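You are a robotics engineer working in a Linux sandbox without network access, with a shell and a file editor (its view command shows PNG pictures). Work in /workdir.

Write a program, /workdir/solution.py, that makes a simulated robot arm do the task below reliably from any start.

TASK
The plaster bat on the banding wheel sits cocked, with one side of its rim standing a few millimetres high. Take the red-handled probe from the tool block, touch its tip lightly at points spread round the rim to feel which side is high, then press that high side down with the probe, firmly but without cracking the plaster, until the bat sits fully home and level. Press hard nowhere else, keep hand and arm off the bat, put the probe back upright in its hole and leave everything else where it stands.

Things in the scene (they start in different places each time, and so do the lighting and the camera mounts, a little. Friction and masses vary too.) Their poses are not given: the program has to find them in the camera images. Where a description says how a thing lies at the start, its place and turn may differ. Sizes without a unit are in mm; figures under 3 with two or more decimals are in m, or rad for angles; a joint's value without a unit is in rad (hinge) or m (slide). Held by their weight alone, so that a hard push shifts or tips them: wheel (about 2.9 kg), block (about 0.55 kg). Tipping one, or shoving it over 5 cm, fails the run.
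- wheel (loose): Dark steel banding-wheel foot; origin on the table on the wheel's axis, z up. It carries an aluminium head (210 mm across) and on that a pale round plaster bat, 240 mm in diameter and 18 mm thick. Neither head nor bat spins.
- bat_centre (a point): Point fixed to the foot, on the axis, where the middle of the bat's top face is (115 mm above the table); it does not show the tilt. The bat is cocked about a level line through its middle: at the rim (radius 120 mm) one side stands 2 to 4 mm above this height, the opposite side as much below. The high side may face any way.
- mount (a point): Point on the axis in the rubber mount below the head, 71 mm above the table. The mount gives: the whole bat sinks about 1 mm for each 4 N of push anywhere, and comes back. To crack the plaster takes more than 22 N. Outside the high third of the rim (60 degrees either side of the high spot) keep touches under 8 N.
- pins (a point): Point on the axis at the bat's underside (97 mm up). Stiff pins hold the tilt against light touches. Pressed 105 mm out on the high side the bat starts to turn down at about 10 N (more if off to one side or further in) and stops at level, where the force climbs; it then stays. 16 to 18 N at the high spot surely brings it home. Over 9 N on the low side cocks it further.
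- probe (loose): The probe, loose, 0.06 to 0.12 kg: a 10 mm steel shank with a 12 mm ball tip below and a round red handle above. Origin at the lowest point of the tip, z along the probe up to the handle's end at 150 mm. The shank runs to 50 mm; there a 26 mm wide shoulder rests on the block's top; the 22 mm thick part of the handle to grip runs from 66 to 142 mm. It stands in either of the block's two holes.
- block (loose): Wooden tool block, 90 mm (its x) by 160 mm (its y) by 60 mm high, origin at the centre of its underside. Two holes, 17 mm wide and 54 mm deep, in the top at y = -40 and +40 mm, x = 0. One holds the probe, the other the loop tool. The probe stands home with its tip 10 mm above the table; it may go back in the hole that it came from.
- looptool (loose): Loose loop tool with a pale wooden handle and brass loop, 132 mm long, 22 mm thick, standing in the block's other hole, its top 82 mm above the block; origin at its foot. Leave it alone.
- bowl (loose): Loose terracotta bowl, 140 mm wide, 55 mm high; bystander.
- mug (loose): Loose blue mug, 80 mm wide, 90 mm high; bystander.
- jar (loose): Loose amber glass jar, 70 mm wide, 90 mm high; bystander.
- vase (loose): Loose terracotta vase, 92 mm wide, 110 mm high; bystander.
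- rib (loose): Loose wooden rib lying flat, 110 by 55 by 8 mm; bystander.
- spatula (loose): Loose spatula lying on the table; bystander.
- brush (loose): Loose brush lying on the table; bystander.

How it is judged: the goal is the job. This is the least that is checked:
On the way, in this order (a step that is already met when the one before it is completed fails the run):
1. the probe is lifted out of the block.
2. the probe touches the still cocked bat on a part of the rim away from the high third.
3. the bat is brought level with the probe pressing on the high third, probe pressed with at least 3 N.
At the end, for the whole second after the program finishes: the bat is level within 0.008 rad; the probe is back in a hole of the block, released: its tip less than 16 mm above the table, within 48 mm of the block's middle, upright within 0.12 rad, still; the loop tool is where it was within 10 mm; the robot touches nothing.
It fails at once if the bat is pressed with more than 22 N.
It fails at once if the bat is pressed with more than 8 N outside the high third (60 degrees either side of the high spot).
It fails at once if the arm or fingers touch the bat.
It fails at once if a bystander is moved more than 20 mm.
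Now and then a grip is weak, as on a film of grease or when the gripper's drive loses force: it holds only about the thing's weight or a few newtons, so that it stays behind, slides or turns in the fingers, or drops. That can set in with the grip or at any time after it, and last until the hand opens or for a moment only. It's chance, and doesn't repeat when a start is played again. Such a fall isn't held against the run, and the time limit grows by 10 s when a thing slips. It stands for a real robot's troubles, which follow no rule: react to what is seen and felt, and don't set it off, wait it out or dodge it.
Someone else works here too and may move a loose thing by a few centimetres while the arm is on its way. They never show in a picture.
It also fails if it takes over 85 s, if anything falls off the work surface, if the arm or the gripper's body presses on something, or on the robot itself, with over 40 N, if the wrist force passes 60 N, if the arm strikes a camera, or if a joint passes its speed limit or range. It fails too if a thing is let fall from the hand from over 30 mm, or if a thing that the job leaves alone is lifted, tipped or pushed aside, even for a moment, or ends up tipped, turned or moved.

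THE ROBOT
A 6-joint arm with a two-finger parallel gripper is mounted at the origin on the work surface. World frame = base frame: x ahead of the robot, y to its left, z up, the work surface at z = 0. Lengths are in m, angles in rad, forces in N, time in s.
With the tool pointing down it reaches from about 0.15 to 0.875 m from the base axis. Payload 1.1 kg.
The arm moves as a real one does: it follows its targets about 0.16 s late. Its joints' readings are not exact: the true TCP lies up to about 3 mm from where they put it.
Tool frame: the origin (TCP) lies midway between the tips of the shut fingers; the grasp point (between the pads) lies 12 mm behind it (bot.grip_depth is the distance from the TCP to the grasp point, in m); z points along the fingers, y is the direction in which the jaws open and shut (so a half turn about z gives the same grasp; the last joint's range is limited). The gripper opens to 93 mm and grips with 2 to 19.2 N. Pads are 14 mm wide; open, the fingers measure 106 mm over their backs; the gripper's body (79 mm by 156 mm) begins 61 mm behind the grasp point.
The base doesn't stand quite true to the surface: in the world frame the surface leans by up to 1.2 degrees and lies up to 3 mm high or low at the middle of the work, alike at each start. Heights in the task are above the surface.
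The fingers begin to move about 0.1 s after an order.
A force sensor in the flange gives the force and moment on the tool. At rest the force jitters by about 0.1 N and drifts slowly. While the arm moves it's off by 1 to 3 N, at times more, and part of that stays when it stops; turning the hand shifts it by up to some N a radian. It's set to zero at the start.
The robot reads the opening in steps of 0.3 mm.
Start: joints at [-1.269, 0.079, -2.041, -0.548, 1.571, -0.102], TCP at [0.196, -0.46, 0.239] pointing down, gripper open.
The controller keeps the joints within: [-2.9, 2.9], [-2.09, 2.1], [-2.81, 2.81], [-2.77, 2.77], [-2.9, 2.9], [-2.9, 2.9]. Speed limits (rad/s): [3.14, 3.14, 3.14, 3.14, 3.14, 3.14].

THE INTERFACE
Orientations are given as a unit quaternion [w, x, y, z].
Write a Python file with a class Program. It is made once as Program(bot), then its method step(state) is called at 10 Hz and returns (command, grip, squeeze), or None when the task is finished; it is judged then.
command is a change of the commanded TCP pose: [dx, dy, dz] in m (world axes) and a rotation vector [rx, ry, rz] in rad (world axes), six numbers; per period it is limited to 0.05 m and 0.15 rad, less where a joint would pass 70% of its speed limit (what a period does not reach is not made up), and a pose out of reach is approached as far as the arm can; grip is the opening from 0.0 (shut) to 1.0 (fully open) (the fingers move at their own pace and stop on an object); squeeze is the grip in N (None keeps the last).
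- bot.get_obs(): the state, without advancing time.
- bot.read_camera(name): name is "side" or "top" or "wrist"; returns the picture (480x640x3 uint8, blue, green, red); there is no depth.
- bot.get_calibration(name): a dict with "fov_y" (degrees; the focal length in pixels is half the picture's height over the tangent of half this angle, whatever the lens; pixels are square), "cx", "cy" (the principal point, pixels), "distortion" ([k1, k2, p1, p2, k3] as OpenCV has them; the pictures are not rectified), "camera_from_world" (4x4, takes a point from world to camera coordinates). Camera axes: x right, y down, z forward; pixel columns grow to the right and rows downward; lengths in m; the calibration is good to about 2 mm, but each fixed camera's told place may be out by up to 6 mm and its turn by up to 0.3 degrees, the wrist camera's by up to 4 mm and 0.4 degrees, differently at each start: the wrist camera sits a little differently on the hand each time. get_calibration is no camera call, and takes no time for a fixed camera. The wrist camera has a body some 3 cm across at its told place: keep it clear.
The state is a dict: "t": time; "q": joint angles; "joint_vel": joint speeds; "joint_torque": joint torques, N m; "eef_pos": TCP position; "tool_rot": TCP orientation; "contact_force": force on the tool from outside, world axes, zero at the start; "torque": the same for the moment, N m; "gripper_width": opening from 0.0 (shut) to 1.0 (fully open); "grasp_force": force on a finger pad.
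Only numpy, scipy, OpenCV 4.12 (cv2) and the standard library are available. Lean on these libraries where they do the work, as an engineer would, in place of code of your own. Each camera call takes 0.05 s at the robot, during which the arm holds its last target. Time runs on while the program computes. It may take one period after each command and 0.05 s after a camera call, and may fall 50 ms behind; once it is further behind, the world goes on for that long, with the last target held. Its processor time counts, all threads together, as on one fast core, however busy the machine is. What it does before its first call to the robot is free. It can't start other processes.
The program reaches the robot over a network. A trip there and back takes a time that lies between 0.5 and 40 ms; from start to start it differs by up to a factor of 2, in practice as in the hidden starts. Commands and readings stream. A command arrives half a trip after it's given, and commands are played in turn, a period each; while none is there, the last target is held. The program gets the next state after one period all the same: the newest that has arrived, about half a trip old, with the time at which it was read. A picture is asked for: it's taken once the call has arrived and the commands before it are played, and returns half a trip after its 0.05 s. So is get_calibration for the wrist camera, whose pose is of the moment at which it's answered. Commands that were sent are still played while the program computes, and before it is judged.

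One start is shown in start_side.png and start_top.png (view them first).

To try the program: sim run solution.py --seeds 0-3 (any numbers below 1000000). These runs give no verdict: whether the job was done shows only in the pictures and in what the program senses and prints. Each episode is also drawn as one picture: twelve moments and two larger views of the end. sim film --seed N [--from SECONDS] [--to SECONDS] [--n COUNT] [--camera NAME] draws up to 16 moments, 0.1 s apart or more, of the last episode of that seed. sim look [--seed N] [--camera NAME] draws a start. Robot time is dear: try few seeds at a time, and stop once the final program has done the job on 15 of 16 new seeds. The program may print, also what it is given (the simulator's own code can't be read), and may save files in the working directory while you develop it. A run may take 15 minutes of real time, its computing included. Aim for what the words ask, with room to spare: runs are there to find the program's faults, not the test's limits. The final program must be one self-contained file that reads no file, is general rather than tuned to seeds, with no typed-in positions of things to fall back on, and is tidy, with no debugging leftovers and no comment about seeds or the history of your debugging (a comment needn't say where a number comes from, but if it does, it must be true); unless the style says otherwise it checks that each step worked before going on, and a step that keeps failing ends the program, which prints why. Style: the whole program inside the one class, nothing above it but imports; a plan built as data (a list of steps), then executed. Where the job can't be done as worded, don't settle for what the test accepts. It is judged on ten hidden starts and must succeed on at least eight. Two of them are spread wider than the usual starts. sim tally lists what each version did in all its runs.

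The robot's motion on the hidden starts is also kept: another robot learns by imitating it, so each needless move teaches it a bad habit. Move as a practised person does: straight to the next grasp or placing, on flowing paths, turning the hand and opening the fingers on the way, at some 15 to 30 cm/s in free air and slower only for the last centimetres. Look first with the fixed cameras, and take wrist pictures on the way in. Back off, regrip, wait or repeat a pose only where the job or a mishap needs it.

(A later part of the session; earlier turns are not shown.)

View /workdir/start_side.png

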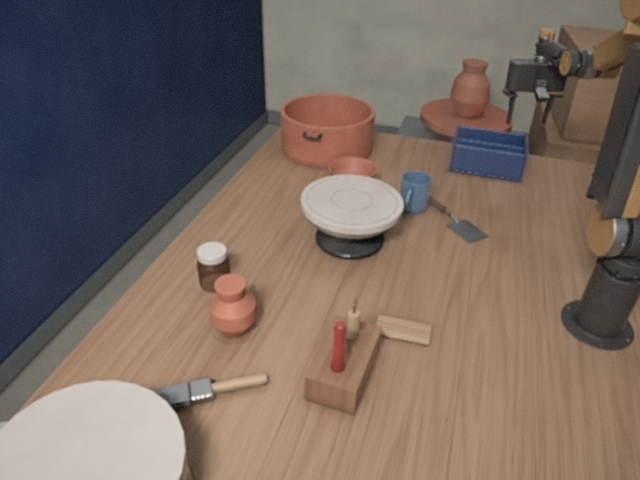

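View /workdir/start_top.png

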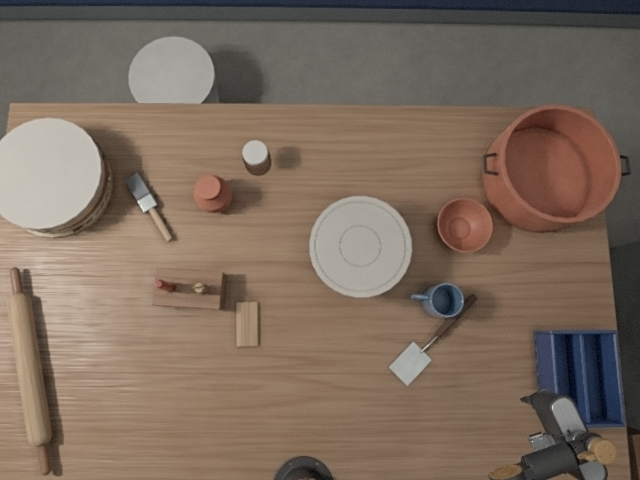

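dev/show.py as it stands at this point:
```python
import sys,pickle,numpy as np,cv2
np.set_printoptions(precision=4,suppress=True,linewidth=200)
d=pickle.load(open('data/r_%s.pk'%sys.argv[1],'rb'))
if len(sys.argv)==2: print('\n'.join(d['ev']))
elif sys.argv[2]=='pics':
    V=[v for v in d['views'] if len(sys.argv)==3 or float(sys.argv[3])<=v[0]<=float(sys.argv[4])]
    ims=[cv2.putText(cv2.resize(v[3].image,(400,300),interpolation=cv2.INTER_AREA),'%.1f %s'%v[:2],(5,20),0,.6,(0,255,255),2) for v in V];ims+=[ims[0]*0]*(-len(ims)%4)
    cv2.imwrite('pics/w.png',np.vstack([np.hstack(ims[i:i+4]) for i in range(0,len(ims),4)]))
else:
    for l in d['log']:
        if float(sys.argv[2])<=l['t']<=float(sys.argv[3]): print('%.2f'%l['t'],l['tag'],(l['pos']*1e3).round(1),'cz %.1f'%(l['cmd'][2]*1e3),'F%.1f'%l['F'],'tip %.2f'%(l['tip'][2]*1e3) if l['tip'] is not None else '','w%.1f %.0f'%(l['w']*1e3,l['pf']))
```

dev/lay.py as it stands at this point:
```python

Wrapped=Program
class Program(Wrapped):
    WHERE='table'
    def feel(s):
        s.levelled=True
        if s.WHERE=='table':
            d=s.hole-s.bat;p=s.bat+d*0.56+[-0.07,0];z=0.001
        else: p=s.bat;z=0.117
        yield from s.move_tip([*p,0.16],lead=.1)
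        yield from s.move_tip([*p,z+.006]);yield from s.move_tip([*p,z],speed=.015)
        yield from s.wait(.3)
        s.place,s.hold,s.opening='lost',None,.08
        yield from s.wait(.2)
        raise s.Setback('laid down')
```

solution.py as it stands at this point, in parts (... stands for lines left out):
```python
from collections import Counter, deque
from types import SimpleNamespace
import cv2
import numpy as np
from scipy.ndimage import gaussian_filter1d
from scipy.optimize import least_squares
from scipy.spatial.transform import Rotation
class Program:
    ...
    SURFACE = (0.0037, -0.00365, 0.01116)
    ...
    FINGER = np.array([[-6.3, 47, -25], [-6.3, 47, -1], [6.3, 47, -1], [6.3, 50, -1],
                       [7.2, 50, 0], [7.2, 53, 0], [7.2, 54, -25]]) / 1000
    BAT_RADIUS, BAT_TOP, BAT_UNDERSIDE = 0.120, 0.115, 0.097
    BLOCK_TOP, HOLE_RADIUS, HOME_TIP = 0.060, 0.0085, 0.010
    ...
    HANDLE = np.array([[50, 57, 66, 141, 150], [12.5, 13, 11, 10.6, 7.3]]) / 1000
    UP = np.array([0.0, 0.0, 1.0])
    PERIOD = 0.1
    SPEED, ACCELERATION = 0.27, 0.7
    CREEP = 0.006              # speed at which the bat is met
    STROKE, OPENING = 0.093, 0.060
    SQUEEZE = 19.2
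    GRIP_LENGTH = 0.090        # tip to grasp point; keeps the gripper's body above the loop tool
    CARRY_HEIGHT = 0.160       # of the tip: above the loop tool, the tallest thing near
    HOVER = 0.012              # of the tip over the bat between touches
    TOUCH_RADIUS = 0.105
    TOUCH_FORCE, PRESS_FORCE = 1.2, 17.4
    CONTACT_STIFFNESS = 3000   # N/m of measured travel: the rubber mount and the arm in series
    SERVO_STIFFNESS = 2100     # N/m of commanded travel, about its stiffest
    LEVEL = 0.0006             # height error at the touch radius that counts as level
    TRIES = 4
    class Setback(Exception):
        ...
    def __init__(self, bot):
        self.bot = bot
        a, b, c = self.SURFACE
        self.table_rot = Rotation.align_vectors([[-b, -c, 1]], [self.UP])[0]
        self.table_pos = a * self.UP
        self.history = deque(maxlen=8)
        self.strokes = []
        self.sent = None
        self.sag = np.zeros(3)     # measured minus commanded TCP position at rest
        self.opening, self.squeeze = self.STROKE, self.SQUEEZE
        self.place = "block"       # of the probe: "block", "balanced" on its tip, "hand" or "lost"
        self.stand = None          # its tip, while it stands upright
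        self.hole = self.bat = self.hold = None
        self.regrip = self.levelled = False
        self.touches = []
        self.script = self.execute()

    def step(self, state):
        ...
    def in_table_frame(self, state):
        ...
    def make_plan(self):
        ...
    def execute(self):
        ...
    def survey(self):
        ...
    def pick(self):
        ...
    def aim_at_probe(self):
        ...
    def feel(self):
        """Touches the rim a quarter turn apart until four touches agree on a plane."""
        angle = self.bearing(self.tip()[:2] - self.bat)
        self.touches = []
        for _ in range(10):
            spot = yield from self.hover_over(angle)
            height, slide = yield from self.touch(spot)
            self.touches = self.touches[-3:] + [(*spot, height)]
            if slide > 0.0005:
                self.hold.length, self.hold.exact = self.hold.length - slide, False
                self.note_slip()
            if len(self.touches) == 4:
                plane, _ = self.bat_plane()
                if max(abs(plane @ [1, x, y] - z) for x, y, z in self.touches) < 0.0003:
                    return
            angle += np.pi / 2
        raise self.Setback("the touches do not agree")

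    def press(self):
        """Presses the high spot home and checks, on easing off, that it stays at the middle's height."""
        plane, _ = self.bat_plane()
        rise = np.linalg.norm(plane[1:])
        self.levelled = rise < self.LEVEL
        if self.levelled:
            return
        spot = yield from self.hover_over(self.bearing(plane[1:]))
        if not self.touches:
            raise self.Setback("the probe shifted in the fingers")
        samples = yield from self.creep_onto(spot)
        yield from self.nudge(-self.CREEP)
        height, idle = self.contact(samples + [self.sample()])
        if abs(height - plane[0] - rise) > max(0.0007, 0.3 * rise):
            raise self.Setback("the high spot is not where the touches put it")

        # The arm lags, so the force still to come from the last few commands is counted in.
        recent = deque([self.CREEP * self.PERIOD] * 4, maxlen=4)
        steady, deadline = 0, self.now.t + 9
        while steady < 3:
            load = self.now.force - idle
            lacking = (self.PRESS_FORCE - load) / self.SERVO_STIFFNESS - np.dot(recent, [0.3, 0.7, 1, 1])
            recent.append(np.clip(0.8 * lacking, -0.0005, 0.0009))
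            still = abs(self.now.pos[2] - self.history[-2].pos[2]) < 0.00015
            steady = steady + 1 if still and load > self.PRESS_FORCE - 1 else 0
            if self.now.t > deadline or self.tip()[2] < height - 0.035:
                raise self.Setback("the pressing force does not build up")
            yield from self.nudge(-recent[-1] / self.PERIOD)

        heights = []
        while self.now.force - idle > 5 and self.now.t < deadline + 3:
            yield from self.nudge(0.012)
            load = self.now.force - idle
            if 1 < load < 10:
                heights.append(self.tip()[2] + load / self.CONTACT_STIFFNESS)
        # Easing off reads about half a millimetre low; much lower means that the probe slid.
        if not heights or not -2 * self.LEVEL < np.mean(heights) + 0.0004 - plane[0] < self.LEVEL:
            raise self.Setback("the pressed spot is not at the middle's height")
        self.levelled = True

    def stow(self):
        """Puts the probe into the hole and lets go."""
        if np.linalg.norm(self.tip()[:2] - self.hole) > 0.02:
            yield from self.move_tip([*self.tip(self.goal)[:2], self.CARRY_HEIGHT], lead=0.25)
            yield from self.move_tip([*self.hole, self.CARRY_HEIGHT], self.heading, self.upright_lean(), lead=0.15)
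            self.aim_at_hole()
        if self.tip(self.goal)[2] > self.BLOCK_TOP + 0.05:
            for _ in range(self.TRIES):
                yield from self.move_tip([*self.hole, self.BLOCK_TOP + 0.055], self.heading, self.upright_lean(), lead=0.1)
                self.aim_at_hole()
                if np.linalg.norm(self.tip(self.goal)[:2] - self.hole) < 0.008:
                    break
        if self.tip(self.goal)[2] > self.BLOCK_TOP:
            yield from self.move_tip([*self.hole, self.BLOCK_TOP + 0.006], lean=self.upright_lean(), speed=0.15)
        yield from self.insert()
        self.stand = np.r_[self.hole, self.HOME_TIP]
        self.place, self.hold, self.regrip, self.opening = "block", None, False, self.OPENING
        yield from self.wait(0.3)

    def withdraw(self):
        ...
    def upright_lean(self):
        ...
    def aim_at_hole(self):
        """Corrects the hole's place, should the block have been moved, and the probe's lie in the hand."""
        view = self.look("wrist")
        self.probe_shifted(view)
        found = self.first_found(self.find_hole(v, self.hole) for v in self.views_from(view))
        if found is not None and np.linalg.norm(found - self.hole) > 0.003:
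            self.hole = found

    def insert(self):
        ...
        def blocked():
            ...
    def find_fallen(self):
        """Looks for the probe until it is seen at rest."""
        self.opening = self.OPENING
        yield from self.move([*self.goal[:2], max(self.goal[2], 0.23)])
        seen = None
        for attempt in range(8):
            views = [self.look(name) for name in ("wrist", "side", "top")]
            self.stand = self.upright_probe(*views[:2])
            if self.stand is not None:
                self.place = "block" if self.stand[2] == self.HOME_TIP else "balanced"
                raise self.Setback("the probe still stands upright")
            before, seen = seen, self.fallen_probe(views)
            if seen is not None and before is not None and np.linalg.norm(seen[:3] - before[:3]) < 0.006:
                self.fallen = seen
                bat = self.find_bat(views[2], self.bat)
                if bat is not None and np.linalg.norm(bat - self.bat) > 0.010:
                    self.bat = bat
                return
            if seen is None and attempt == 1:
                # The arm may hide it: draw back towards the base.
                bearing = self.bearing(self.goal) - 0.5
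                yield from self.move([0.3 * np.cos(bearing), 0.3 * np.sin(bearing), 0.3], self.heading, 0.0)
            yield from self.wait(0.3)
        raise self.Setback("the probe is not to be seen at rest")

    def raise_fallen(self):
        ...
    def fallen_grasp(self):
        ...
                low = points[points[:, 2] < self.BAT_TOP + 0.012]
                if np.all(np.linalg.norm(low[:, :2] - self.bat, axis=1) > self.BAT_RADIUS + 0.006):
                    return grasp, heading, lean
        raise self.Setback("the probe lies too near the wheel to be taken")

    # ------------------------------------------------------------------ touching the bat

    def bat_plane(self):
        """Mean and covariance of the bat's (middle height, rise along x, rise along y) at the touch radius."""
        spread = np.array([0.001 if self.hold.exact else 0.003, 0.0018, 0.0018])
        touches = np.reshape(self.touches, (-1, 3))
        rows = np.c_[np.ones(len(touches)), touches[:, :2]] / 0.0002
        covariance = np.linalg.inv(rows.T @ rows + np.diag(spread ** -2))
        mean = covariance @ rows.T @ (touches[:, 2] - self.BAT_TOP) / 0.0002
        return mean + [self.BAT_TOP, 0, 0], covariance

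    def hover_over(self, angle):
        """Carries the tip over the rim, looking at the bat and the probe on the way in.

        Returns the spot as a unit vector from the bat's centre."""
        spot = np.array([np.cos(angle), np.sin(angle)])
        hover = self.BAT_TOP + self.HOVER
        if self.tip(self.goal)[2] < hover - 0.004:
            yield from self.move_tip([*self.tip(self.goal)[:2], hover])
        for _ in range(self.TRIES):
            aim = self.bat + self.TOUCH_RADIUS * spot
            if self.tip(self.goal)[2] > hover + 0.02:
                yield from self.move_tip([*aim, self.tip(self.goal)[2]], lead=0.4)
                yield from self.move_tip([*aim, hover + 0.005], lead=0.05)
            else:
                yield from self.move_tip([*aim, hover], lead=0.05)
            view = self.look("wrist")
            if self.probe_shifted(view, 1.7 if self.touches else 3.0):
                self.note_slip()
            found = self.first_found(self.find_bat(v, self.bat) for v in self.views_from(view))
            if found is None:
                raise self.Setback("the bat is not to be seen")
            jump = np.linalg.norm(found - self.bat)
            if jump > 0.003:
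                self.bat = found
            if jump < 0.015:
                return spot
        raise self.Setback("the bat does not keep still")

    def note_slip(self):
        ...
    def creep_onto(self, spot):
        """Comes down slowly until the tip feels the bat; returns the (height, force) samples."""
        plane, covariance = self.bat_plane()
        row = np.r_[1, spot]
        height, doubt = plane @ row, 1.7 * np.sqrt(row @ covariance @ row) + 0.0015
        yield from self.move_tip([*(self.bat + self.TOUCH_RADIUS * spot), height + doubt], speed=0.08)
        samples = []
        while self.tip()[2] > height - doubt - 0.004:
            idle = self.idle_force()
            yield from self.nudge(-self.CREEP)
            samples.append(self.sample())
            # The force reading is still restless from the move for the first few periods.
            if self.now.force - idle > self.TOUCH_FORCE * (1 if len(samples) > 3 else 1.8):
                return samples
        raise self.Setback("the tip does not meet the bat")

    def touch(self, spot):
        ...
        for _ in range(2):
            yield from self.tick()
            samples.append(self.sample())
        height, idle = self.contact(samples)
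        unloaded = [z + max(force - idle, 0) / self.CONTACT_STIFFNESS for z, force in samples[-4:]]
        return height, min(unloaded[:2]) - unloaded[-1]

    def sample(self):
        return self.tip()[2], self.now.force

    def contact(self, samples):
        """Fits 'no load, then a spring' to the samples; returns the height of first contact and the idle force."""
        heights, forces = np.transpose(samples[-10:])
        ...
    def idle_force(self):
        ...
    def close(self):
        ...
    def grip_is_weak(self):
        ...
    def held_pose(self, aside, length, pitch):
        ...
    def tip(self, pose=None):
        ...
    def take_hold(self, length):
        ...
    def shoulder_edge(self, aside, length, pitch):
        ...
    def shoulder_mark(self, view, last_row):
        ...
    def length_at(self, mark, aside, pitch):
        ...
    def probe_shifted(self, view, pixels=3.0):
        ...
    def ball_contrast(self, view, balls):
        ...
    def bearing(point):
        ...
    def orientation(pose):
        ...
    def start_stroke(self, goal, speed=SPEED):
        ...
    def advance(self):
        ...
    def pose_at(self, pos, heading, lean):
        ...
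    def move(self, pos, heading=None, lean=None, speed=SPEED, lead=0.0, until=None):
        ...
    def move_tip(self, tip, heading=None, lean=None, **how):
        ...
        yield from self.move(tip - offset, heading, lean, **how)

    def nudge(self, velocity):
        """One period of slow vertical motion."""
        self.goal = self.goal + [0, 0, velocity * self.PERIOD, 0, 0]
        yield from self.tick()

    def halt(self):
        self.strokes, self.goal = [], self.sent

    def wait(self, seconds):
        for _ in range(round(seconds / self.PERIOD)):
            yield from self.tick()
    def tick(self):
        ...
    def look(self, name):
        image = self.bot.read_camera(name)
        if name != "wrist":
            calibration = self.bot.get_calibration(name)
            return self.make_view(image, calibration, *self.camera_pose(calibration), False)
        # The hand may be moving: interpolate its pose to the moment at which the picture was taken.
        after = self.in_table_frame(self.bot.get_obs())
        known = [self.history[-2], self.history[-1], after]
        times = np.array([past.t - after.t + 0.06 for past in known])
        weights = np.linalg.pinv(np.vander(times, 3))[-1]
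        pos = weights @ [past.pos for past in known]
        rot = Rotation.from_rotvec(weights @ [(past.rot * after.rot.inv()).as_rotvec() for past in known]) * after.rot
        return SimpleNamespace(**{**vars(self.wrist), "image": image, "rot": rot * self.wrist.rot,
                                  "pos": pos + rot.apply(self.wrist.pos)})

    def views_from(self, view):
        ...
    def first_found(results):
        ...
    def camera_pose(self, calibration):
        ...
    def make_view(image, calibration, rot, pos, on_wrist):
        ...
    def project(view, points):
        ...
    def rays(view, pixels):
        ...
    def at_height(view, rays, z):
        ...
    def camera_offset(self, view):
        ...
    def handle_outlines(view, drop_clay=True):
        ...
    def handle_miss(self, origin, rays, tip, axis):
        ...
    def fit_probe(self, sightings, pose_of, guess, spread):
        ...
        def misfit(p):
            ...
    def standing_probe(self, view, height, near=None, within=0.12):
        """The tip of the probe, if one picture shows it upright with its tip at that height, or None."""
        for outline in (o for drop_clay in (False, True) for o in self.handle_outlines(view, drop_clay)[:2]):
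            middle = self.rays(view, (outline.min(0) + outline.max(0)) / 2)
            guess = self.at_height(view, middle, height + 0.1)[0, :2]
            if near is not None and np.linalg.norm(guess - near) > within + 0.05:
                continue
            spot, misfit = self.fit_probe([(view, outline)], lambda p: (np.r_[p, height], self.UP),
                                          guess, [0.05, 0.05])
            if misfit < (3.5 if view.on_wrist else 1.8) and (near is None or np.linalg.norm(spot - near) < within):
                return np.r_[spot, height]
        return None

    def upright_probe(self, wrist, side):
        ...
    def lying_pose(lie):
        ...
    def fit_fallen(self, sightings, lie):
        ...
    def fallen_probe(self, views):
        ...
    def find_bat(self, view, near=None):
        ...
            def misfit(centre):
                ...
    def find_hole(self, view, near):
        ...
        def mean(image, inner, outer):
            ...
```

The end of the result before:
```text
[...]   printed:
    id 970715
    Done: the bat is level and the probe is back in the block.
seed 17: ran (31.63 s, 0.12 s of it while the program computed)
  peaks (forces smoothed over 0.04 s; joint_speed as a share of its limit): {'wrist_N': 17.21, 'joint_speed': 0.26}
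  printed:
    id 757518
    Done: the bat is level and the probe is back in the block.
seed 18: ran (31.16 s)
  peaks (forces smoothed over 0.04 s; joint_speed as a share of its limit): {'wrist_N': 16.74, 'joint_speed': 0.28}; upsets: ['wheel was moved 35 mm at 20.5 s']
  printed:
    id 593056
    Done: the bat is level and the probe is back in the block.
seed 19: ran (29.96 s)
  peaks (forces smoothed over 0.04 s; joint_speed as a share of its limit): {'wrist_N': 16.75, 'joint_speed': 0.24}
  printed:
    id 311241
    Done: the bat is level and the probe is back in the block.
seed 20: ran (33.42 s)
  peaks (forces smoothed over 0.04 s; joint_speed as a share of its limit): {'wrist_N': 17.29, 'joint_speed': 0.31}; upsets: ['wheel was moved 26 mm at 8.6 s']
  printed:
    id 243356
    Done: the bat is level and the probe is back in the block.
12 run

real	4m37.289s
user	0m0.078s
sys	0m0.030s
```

```bash
cd /workdir; cat > dev/t7.py <<'E'
import sys;sys.path.insert(0,'.')
import pickle,numpy as np,re
from types import SimpleNamespace as N
from solution import Program
P=Program(N(grip_depth=.0115))
def arr(e): return np.array([float(x) for x in re.search(r'\[(.*?)\]',e).group(1).split()])
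for id in sys.argv[1:]:
    d=pickle.load(open('data/r_%s.pk'%id,'rb'));L=d['log'];H=[];pk=[];sl=[];R=[]
    for e in d['ev']:
        if 'find_bat [' in e: B=arr(e)
        if ' contact ' in e:
            i=np.argmin([abs(l['t']-float(e.split()[0])) for l in L]);h,idle=arr(e);H.append(h*1e3);R.append(np.linalg.norm(L[i]['pos'][:2]-B)*1e3)
            if len(H)<5:
                S=[(l['tip'][2],l['F']) for l in L[i-9:i+1]];u=[z+max(f-idle,0)/3000 for z,f in S[-4:]]
                sl.append((min(u[:2])-u[-1])*1e3);pk.append(max(f for z,f in S)-idle)
    h=np.mean(H[:4]);A=np.hypot(H[0]-H[2],H[1]-H[3])/2
    pr=[l for l in L[i:] if l['tag']=='press'];k=np.argmax([l['F'] for l in pr]);k=max(k,np.argmin([l['cmd'][2] for l in pr]))
    un=[l['tip'][2]*1e3+(l['F']-idle)/3 for l in pr[k:]+[L[i+len(pr)]] if 1<l['F']-idle<10]
    ins=[l['F'] for l in L if l['tag']=='insert'];ho=[arr(e) for e in d['ev'] if 'find_hole [' in e];sp=[arr(e)[:2] for e in d['ev'] if 'standing_probe [' in e]
    print(id,'h%.1f A%.1f res%.2f onset%+.2f unload%+.2f'%(h,A,(H[0]+H[2]-H[1]-H[3])/4,H[4]-h-A,np.mean(un)+.4-h),'pk%.1f sl%.2f'%(max(pk),max(sl)),'r%.0f-%.0f'%(min(R),max(R)),'press%.1f'%(pr[k]['F']-idle),'ins%.1f'%(max(ins)-np.median(ins)),'hole',[round(np.linalg.norm(x-sp[3])*1e3,1).item() for x in ho],'probe',[round(np.linalg.norm(x-sp[3])*1e3,1).item() for x in sp],'None',sum('None' in e for e in d['ev']),'cpu%.2f'%max(l['cpu'] for l in L[3:]))
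E
python3 dev/t7.py 765510 471671 562595 991859 316036 003890 218288 970715 757518 593056 311241 243356; ls pics/film*_18.png
```

```text
765510 h114.8 A3.2 res0.07 onset+0.04 unload-0.20 pk3.1 sl0.17 r105-105 press17.4 ins0.5 hole [1.8, 1.6] probe [8.9, 0.2, 1.0, 0.0, 0.3] None 0 cpu0.10
471671 h115.0 A2.0 res-0.20 onset-1.05 unload-0.18 pk2.9 sl0.47 r105-108 press17.5 ins1.1 hole [1.6, 2.5] probe [4.5, 0.5, 2.3, 0.0, 0.3] None 0 cpu0.07
562595 h114.7 A3.3 res-0.08 onset+0.32 unload-0.09 pk3.4 sl0.44 r105-108 press17.3 ins0.6 hole [2.2, 1.8] probe [10.3, 0.9, 1.0, 0.0, 1.4] None 0 cpu0.08
991859 h114.8 A2.2 res0.00 onset-0.21 unload-0.55 pk3.4 sl0.05 r104-105 press17.0 ins1.0 hole [2.1, 2.2] probe [5.1, 0.3, 1.5, 0.0, 0.4] None 0 cpu0.07
316036 h114.5 A3.1 res-0.18 onset+0.27 unload+0.16 pk3.9 sl0.08 r105-107 press17.1 ins0.9 hole [0.5, 1.6] probe [7.6, 0.9, 1.1, 0.0, 0.4] None 0 cpu0.12
003890 h114.7 A2.9 res0.10 onset-0.09 unload-0.31 pk3.5 sl0.13 r105-106 press16.8 ins0.9 hole [2.2, 2.2] probe [5.0, 0.4, 1.3, 0.0, 0.3] None 0 cpu0.06
218288 h114.6 A2.1 res-0.00 onset+0.23 unload-0.24 pk4.0 sl0.12 r104-108 press17.2 ins1.0 hole [3.5, 2.7] probe [1.7, 2.8, 1.2, 0.0, 3.7] None 0 cpu0.06
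970715 h114.6 A2.5 res-0.05 onset+0.14 unload-0.21 pk3.8 sl0.08 r105-107 press16.8 ins1.0 hole [1.6, 1.5] probe [12.3, 0.2, 1.1, 0.0, 0.3] None 0 cpu0.08
757518 h114.6 A2.5 res-0.10 onset-0.24 unload-0.27 pk3.7 sl0.39 r105-106 press17.3 ins0.8 hole [0.5, 2.7] probe [6.5, 1.0, 1.6, 0.0, 1.2] None 0 cpu0.20
593056 h114.9 A2.5 res-0.13 onset+0.10 unload-0.58 pk3.3 sl0.23 r104-108 press17.0 ins1.1 hole [1.6, 1.6] probe [4.1, 0.5, 1.3, 0.0, 0.9] None 0 cpu0.08
311241 h114.8 A3.0 res-0.03 onset+0.14 unload-0.17 pk3.6 sl0.35 r104-107 press17.0 ins0.8 hole [2.5, 1.6] probe [8.7, 1.4, 1.3, 0.0, 0.8] None 0 cpu0.08
243356 h114.5 A2.1 res0.07 onset-0.01 unload-0.47 pk3.7 sl0.15 r106-108 press17.0 ins1.0 hole [2.7, 3.5] probe [7.2, 0.6, 2.2, 0.0, 3.4] None 0 cpu0.10
pics/film_35_18.png
```

View /workdir/pics/film_35_18.png

```bash
cd /workdir; python3 dev/show.py 471671 | grep -E "contact|bat|=="; python3 - <<'E'
import pickle,numpy as np,re
for id in ('471671','562595','757518','311241'):
    d=pickle.load(open('data/r_%s.pk'%id,'rb'));L=d['log']
    for e in d['ev']:
        if ' contact ' in e:
            i=np.argmin([abs(l['t']-float(e.split()[0])) for l in L]);print(id,e[:32],' '.join('%.2f/%.1f'%(l['tip'][2]*1e3,l['F']) for l in L[i-8:i+1]))
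E
```

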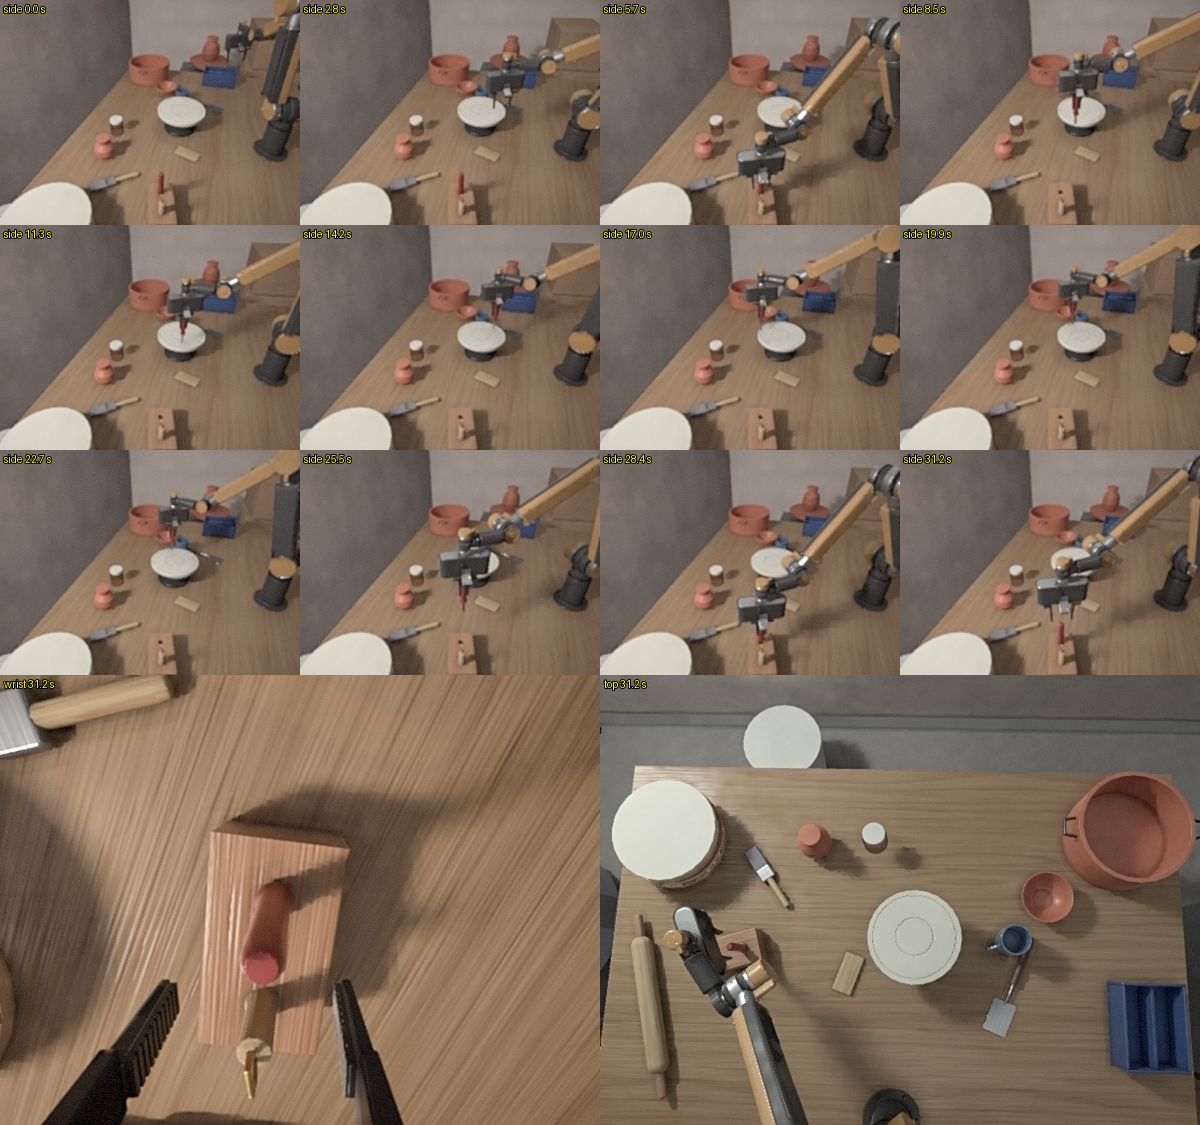

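```text
0.00 == survey
0.08 find_bat [ 0.4795 -0.0396] 
0.08 == pick
6.58 == feel
7.66 find_bat [ 0.4802 -0.0359] 
9.34 contact [ 0.1153 -0.2307] 
10.24 find_bat [ 0.4817 -0.0365] 
12.62 contact [ 0.1133 -0.651 ] 
13.53 find_bat [ 0.4812 -0.0345] 
15.31 contact [ 0.1144 -1.0697] 
16.21 find_bat [ 0.4776 -0.0361] 
17.58 contact [ 0.1172 -0.4382] 
18.48 find_bat [ 0.4803 -0.0389] 
19.87 contact [ 0.116  -0.6473] 
19.87 == press
20.67 find_bat [ 0.4778 -0.0342] 
21.74 contact [ 0.1176 -0.9982] 
25.34 == stow
28.11 == insert
30.61 == withdraw
471671 9.34 contact [ 0.1153 -0.2307]  118.65/-0.5 118.02/0.3 117.40/-0.5 116.74/-0.7 116.14/-0.4 115.57/0.0 115.18/1.0 114.79/1.5 115.17/1.0
471671 12.62 contact [ 0.1133 -0.651 ]  116.17/-0.8 115.56/-0.8 114.97/-0.6 114.36/-0.5 113.74/-0.6 113.23/-0.0 112.82/1.4 112.40/2.2 112.28/1.4
471671 15.31 contact [ 0.1144 -1.0697]  117.34/-0.9 116.68/-1.0 116.06/-1.1 115.44/-1.4 114.85/-1.2 114.31/-0.4 113.92/0.6 113.50/1.4 113.37/1.3
471671 17.58 contact [ 0.1172 -0.4382]  120.50/-0.5 119.73/-0.2 119.01/-0.3 118.31/-0.6 117.61/-0.5 117.15/0.5 116.75/1.3 116.42/1.9 116.24/1.9
471671 19.87 contact [ 0.116  -0.6473]  118.88/-0.4 118.26/-0.9 117.58/-0.3 116.89/-0.8 116.23/-0.2 115.81/0.3 115.41/1.0 114.97/2.0 114.80/2.6
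471671 21.74 contact [ 0.1176 -0.9982]  126.46/-1.2 124.65/-0.5 121.09/-1.2 119.83/-0.8 119.17/-0.6 118.48/-1.4 117.78/-1.1 117.27/0.3 116.91/0.6
562595 9.68 contact [ 0.1152 -0.0427]  118.35/-0.1 117.73/-0.2 117.05/-0.4 116.41/0.2 115.82/0.0 115.25/0.4 114.88/1.2 114.48/2.1 114.33/2.3
562595 11.66 contact [ 0.118  -0.1145]  125.77/-0.4 123.08/-0.2 120.23/-0.3 119.43/-0.1 118.85/-0.3 118.24/0.3 117.80/1.0 117.39/1.9 117.23/1.4
562595 14.44 contact [ 0.114  -0.4152]  116.96/-0.5 116.18/-0.5 115.48/-0.6 114.85/-0.5 114.22/-0.2 113.78/0.7 113.42/1.8 113.02/2.5 112.83/2.7
562595 16.52 contact [ 0.1115 -0.3173]  122.47/0.9 116.41/-0.2 113.33/-0.3 112.48/-0.2 111.84/-0.5 111.30/0.1 110.93/1.5 110.56/2.4 110.39/3.1
562595 18.71 contact [ 0.1183 -0.5661]  127.05/0.2 125.78/-0.3 122.89/-0.2 119.97/-0.9 119.17/-0.6 118.65/-0.3 118.11/0.3 117.71/1.4 117.30/2.2
757518 10.80 contact [ 0.113  -0.0929]  115.74/0.1 115.11/-0.3 114.51/-0.0 113.90/0.1 113.33/0.1 112.90/0.6 112.51/1.9 112.09/2.7 111.92/2.3
757518 13.04 contact [ 0.1167 -0.3286]  119.86/-0.6 118.71/-0.1 118.22/-0.4 117.65/-0.4 117.03/-0.1 116.55/0.5 116.13/1.4 115.69/2.3 115.52/2.9
757518 15.62 contact [ 0.1161 -0.4571]  118.66/-0.7 118.00/-0.8 117.37/-0.3 116.75/-0.2 116.19/-0.3 115.86/0.7 115.47/1.6 115.07/2.6 114.90/2.7
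757518 17.70 contact [ 0.1128 -0.5174]  122.53/-0.3 116.86/-0.7 114.27/-0.8 113.53/-0.3 112.94/-0.3 112.50/0.2 112.12/1.4 111.73/2.6 111.57/3.2
757518 19.98 contact [ 0.1169 -0.2321]  123.46/-0.2 119.01/-0.3 117.59/-0.4 117.36/-0.6 117.20/-0.1 116.98/0.1 116.76/0.3 116.35/1.3 115.82/3.1
311241 10.47 contact [ 0.1118 -0.6206]  114.34/-0.6 113.72/-0.7 113.12/-0.3 112.54/-0.8 111.99/-0.5 111.63/0.2 111.25/1.3 110.83/2.6 110.67/2.4
311241 12.75 contact [ 0.1153 -0.6561]  118.37/-0.5 117.82/-0.8 117.20/-0.7 116.57/-0.8 115.92/-0.7 115.43/-0.0 115.03/0.6 114.59/1.3 114.46/1.3
311241 15.03 contact [ 0.1178 -0.8181]  120.22/-0.9 120.02/-0.6 119.82/-0.7 119.47/-0.7 118.52/-0.9 117.78/-0.7 117.33/0.9 116.91/1.7 116.73/1.8
311241 17.12 contact [ 0.1144 -1.1545]  122.61/-0.7 117.91/-1.1 116.06/-1.0 115.35/-1.2 114.62/-1.1 114.11/0.1 113.75/1.1 113.32/1.9 113.17/2.4
311241 19.09 contact [ 0.118  -1.0273]  126.64/-0.7 125.87/-1.0 123.25/-1.2 119.76/-1.2 118.68/-0.8 118.23/-1.0 117.76/-0.1 117.39/0.5 116.96/2.0
```

```bash
cd /workdir; python3 dev/show.py 593056 | grep -E "contact|bat|==" | tail -8; python3 dev/show.py 593056 20 21.6; python3 - <<'E'
import sys;sys.path.insert(0,'.')
import pickle,numpy as np
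from types import SimpleNamespace as N
from solution import Program
P=Program(N(grip_depth=.0115));S=[]
for id in '765510 471671 562595 991859 316036 003890 218288 970715 757518 593056 311241 243356 255112 147088 020951'.split():
    d=pickle.load(open('data/r_%s.pk'%id,'rb'));L=d['log'];r=[]
    for e in d['ev']:
        if ' contact ' in e:
            i=np.argmin([abs(l['t']-float(e.split()[0])) for l in L]);r.append([(l['tip'][2],l['F']) for l in L[i-9:i+1]])
    S.append(r[:4])
for k in (2200,2600,3000):
  for cut in (None,-1):
    P.CONTACT_STIFFNESS=k;res=[];sl=[]
    for r in S:
        c=[P.contact(s[:cut]) for s in r];H=[x[0]*1e3 for x in c];res.append((H[0]+H[2]-H[1]-H[3])/4)
        for s,(h,idle) in zip(r,c):
            u=[z+max(f-idle,0)/k for z,f in s[-4:]];sl.append((min(u[:2])-u[-1])*1e3)
    print(k,cut,'res mean %.3f sd %.3f max %.2f  slide mean %.2f sd %.2f max %.2f'%(np.mean(res),np.std(res),np.abs(res).max(),np.mean(sl),np.std(sl),max(sl)))
E
```

```text
16.67 find_bat [ 0.4405 -0.0624] 
17.76 contact [ 0.1165 -1.122 ] 
17.76 == press
18.46 find_bat [ 0.442  -0.0601] 
19.45 contact [ 0.1175 -0.8043] 
22.95 == stow
26.94 == insert
28.94 == withdraw
20.05 press [ 506.4 -147.5  193.6] cz 188.1 F9.3 tip 113.56 w21.4 19
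20.15 press [ 506.5 -147.6  192.9] cz 187.3 F9.6 tip 112.79 w21.4 19
20.25 press [ 506.5 -147.7  192.1] cz 186.4 F8.9 tip 112.06 w21.4 19
20.35 press [ 506.6 -147.7  191.4] cz 185.5 F9.1 tip 111.37 w21.4 19
20.45 press [ 506.7 -147.8  190.9] cz 185.1 F10.2 tip 110.80 w21.4 19
20.55 press [ 506.9 -147.9  190.4] cz 185.0 F11.7 tip 110.36 w21.4 19
20.65 press [ 507.1 -148.   190.1] cz 184.4 F12.0 tip 109.99 w21.4 19
20.75 press [ 507.4 -148.1  190. ] cz 183.8 F12.3 tip 109.89 w21.4 19
20.85 press [ 507.4 -148.1  189.7] cz 183.6 F13.0 tip 109.67 w21.4 19
20.95 press [ 507.5 -148.2  189.4] cz 183.5 F13.7 tip 109.37 w21.4 19
21.05 press [ 507.7 -148.2  189.2] cz 183.1 F13.7 tip 109.13 w21.4 19
21.15 press [ 507.7 -148.3  189. ] cz 182.9 F14.4 tip 108.98 w21.4 19
21.25 press [ 507.8 -148.4  189. ] cz 182.7 F14.7 tip 108.95 w21.4 19
21.35 press [ 508.  -148.4  188.9] cz 182.7 F15.0 tip 108.86 w21.4 19
21.45 press [ 508.  -148.4  188.8] cz 182.5 F15.0 tip 108.71 w21.4 19
21.55 press [ 508.  -148.4  188.7] cz 182.4 F15.5 tip 108.63 w21.4 19
2200 None res mean -0.038 sd 0.089 max 0.18  slide mean -0.13 sd 0.19 max 0.39
2200 -1 res mean -0.039 sd 0.089 max 0.21  slide mean -0.13 sd 0.19 max 0.39
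2600 None res mean -0.035 sd 0.084 max 0.17  slide mean -0.00 sd 0.16 max 0.42
2600 -1 res mean -0.038 sd 0.086 max 0.20  slide mean -0.00 sd 0.16 max 0.42
3000 None res mean -0.044 sd 0.085 max 0.17  slide mean 0.08 sd 0.14 max 0.47
3000 -1 res mean -0.043 sd 0.088 max 0.21  slide mean 0.08 sd 0.14 max 0.47
```

```bash
cd /workdir; python3 - <<'E'
s=open('solution.py').read()
def rep(a,b):
    global s
    assert s.count(a)==1,(a,s.count(a));s=s.replace(a,b)
rep("after.t + 0.06","after.t + 0.053")
rep("slide > 0.0005","slide > 0.00055")
rep('''            if len(self.touches) == 4:
                plane, _ = self.bat_plane()
                if max(abs(plane @ [1, x, y] - z) for x, y, z in self.touches) < 0.0003:
                    return
''','''            if len(self.touches) == 4 and self.bat_plane().misfit < 0.00035:
                return
''')
a=s.index("    def bat_plane");b=s.index("    def hover_over")
s=s[:a]+'''    def bat_plane(self):
        """The bat's plane from the touches so far: (middle height, rise along x, rise along y) at the touch radius."""
        spread = np.array([0.001 if self.hold.exact else 0.003, 0.0018, 0.0018])
        touches = np.reshape(self.touches, (-1, 3))
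        rows, noise = np.c_[np.ones(len(touches)), touches[:, :2]], 0.0002
        covariance = np.linalg.inv(rows.T @ rows / noise ** 2 + np.diag(spread ** -2))
        mean = covariance @ rows.T @ (touches[:, 2] - self.BAT_TOP) / noise ** 2 + [self.BAT_TOP, 0, 0]
        return SimpleNamespace(mean=mean, covariance=covariance,
                               misfit=np.max(abs(rows @ mean - touches[:, 2]), initial=0))

'''+s[b:]
rep('''        plane, covariance = self.bat_plane()
        row = np.r_[1, spot]
        height, doubt = plane @ row, 1.7 * np.sqrt(row @ covariance @ row) + 0.0015
''','''        plane, row = self.bat_plane(), np.r_[1, spot]
        height = plane.mean @ row
        doubt = 1.7 * np.sqrt(row @ plane.covariance @ row) + 3 * plane.misfit + 0.0014
''')
rep('''            if jump > 0.003:
                self.bat = found
''','''            if jump > 0.003:
                self.bat = found
            if jump > 0.012:
                # The wheel was moved, perhaps before the last touch landed.
                self.touches = self.touches[:-1]
''')
rep("            if jump < 0.015:\n                return spot","            else:\n                return spot")
rep('''(1 if len(samples) > 3 else 1.8):
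''','''(1 if len(samples) > 3 else 1.8):
                self.catch_up()
''')
rep('''    def halt(self):''','''    def catch_up(self):
        """Accounts for sideways travel that the controller left out, as it does at the edge of the arm's reach."""
        offset = (self.now.pos - self.sent[:3])[:2]
        if np.linalg.norm(offset - self.sag[:2]) > 0.004:
            self.sag = np.r_[offset, self.sag[2]]

    def halt(self):''')
a=s.index("    def press(self)");b=s.index("    def stow(self)")
s=s[:a]+'''    def press(self):
        """Presses the high spot home and checks, on easing off, that it stays at the middle's height."""
        middle, *slope = self.bat_plane().mean
        rise = np.linalg.norm(slope)
        if rise < self.LEVEL:
            self.levelled = True
            return
        spot = yield from self.hover_over(self.bearing(slope))
        if len(self.touches) < 3:
            raise self.Setback("the touches no longer hold good")
        samples = yield from self.creep_onto(spot)
        yield from self.nudge(-self.CREEP)
        height, idle = self.contact(samples + [self.sample()])
        if abs(height - middle - rise) > max(0.0007, 0.3 * rise):
            raise self.Setback("the high spot is not where the touches put it")
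        yield from self.bear_down(idle)
        centre = self.find_bat(self.look("wrist"), self.bat)
        if centre is not None and np.linalg.norm(self.tip()[:2] - centre) < self.TOUCH_RADIUS - 0.015:
            raise self.Setback("the wheel was moved under the probe")
        # Easing off reads a little low; much lower means that the probe slid in the fingers.
        error = (yield from self.ease_off(idle)) + 0.0006 - middle
        if not -2 * self.LEVEL < error < self.LEVEL:
            raise self.Setback("the pressed spot is not at the middle's height")
        self.levelled = True

'''+s[b:]
rep('''    def sample(self):''','''    def bear_down(self, idle):
        """Raises the load to the pressing force and holds it until the bat has stopped moving."""
        recent = deque([self.CREEP * self.PERIOD] * 4, maxlen=4)
        steady, peak, deadline, floor = 0, 0, self.now.t + 9, self.tip()[2] - 0.030
        while steady < 3:
            load = self.now.force - idle
            peak = max(peak, load)
            if load < peak - 6 or self.now.t > deadline or self.tip()[2] < floor:
                raise self.Setback("the pressing force does not build up")
            still = abs(self.now.pos[2] - self.history[-2].pos[2]) < 0.00015
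            steady = steady + 1 if still and load > self.PRESS_FORCE - 1 else 0
            # The arm lags, so the travel still to come from the last few commands is counted in.
            lacking = (self.PRESS_FORCE - load) / self.SERVO_STIFFNESS - np.dot(recent, [0.3, 0.7, 1, 1])
            recent.append(np.clip(0.8 * lacking, -0.0005, 0.0009))
            yield from self.nudge(-recent[-1] / self.PERIOD)

    def ease_off(self, idle):
        """Takes most of the load off; returns the height to which the pressed spot is coming back."""
        heights = []
        for _ in range(30):
            yield from self.nudge(0.012)
            load = self.now.force - idle
            heights.append(self.tip()[2] + load / self.CONTACT_STIFFNESS)
            if load < 5:
                break
        return np.mean(heights[-3:])

    def sample(self):''')
rep('''        if found is not None and np.linalg.norm(found - self.hole) > 0.003:
            self.hole = found''','''        # The place from which the probe was taken is known better than the dark spot shows it.
        if found is not None and (self.stand is None or np.linalg.norm(found - self.hole) > 0.006):
            self.hole, self.stand = found, None''')
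rep("        self.stand = None          # its tip, while it stands upright","        self.stand = None          # its tip where it stands or last stood, unless that place has moved")
rep('''            self.stand = self.upright_probe(*views[:2])
            if self.stand is not None:
                self.place = "block" if self.stand[2] == self.HOME_TIP else "balanced"
''','''            upright = self.upright_probe(*views[:2])
            if upright is not None:
                self.stand, self.place = upright, "block" if upright[2] == self.HOME_TIP else "balanced"
''')
rep('''            if misfit < (3.5 if view.on_wrist else 1.8) and (near is None or np.linalg.norm(spot - near) < within):
                return np.r_[spot, height]
''','''            ends = self.project(view, [[*spot, height + 0.05], [*spot, height + 0.15]])
            whole = len(outline) > 1.2 * np.linalg.norm(ends[1] - ends[0])
            if (misfit < 3.5 if view.on_wrist else misfit < 1.8 and whole) and (
                    near is None or np.linalg.norm(spot - near) < within):
                return np.r_[spot, height]
''')
open('solution.py','w').write(s)
E
cat > dev/f1.py <<'E'

Wrapped=Program
class Program(Wrapped):
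    # weak drive from the start of the press until the hand opens; pad reading hidden; block "moved" twice
    FAULT=True; weak=None
    def survey(s):
        yield from Base.survey(s)
        s.stand=s.stand+[.025,-.02,0]; s.hole=s.stand[:2]
    def bear_down(s,idle):
        if s.weak is None: s.weak=True
        yield from super().bear_down(idle)
    def stow(s):
        if s.levelled: s.hole=s.hole+[-.022,-.025]
        yield from Base.stow(s)
    def grip_is_weak(s): return False
    def fault(s,r):
        if s.weak and r[1]>.1: s.weak=False
        return r[0],r[1],2.0 if s.weak else r[2]
E
cat > dev/f2.py <<'E'

Wrapped=Program
class Program(Wrapped):
    # far and near reach, in free air
    def make_plan(s): return [s.reach]
    def reach(s):
        for p in ([.45,.2,.24],[.70,-.1,.24],[.74,-.25,.205],[.82,-.14,.205],[.845,-.14,.205],[.72,-.02,.205],[.25,-.05,.205],[.33,.06,.205],[.27,.27,.24]):
            yield from s.move(p);yield from s.wait(.5);print(p,((s.now.pos-s.sent[:3])*1e3).round(1))
E
cat solution.py dev/wrap.py dev/f1.py > dev/try_f1.py;cat solution.py dev/wrap.py dev/f2.py > dev/try_f2.py; cat solution.py dev/wrap.py dev/lay.py > dev/try_lay.py; sed "s/WHERE='table'/WHERE='bat'/" dev/try_lay.py > dev/try_laybat.py
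time (sim run dev/try_f1.py --seeds 21-22 > dev/o1 & sim run dev/try_f2.py --seeds 23 > dev/o2 & sim run dev/try_laybat.py --seeds 24-25 >dev/o3 &  sim run dev/try_lay.py --seeds 6-7 > dev/o4; wait); cat dev/o[1-4]
```

```text
seed 21: ran (42.83 s)
  peaks (forces smoothed over 0.04 s; joint_speed as a share of its limit): {'wrist_N': 16.72, 'joint_speed': 0.3}
  printed:
    id 209072
    press: the pressed spot is not at the middle's height
    Done: the bat is level and the probe is back in the block.
seed 22: ran (42.58 s)
  peaks (forces smoothed over 0.04 s; joint_speed as a share of its limit): {'wrist_N': 16.23, 'joint_speed': 0.32}
  printed:
    id 152112
    press: the pressed spot is not at the middle's height
    Done: the bat is level and the probe is back in the block.
seed 21 drawn, picture: /workdir/pics/film_42_21.png
seed 22 drawn, picture: /workdir/pics/film_42_22.png
2 run
seed 23: ran (18.52 s)
  peaks (forces smoothed over 0.04 s; joint_speed as a share of its limit): {'wrist_N': 0.59, 'joint_speed': 0.35}
  printed:
    id 141356
    [0.45, 0.2, 0.24] [ 0.1 -1.   1.1]
    [0.7, -0.1, 0.24] [ 0.2 -0.4  1.4]
    [0.74, -0.25, 0.205] [ 0.2 -0.5  1.4]
    [0.82, -0.14, 0.205] [ 0.1 -0.9  1.3]
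    [0.845, -0.14, 0.205] [ 0.1 -0.7  1.4]
    [0.72, -0.02, 0.205] [ 0.3 -1.   0.7]
    [0.25, -0.05, 0.205] [ 0.3 -0.5  0.8]
    [0.33, 0.06, 0.205] [ 0.1 -1.   1.1]
    [0.27, 0.27, 0.24] [ 0.3 -0.8  1. ]
    Done: the bat is level and the probe is back in the block.
seed 23 drawn, picture: /workdir/pics/film_36_23.png
1 run
seed 24: ran (29.18 s, 0.34 s of it while the program computed)
  peaks (forces smoothed over 0.04 s; joint_speed as a share of its limit): {'wrist_N': 6.94, 'joint_speed': 0.43}; upsets: ['wheel was moved 35 mm at 2.3 s']
  printed:
    id 805489
    feel: laid down
    Done: the bat is level and the probe is back in the block.
seed 25: ran (31.37 s, 0.4 s of it while the program computed)
  peaks (forces smoothed over 0.04 s; joint_speed as a share of its limit): {'wrist_N': 8.41, 'joint_speed': 0.48}
  printed:
    id 387434
    feel: laid down
    Done: the bat is level and the probe is back in the block.
seed 24 drawn, picture: /workdir/pics/film_41_24.png
seed 25 drawn, picture: /workdir/pics/film_41_25.png
2 run
seed 6: ran (41.15 s, 0.38 s of it while the program computed)
  peaks (forces smoothed over 0.04 s; joint_speed as a share of its limit): {'wrist_N': 27.16, 'joint_speed': 0.39}
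  printed:
    id 566744
    feel: laid down
    stow: the tip does not find the hole
    stow: the tip does not find the hole
    stow: the tip does not find the hole
    stow: the tip does not find the hole
    Giving up: stow failed 4 times.
seed 7: ran (26.02 s, 0.21 s of it while the program computed)
  peaks (forces smoothed over 0.04 s; joint_speed as a share of its limit): {'wrist_N': 26.06, 'joint_speed': 0.39}
  printed:
    id 361961
    feel: laid down
    Done: the bat is level and the probe is back in the block.
seed 6 drawn, picture: /workdir/pics/film_40_6.png
seed 7 drawn, picture: /workdir/pics/film_40_7.png
2 run

real	3m29.907s
user	0m0.265s
sys	0m0.099s
```

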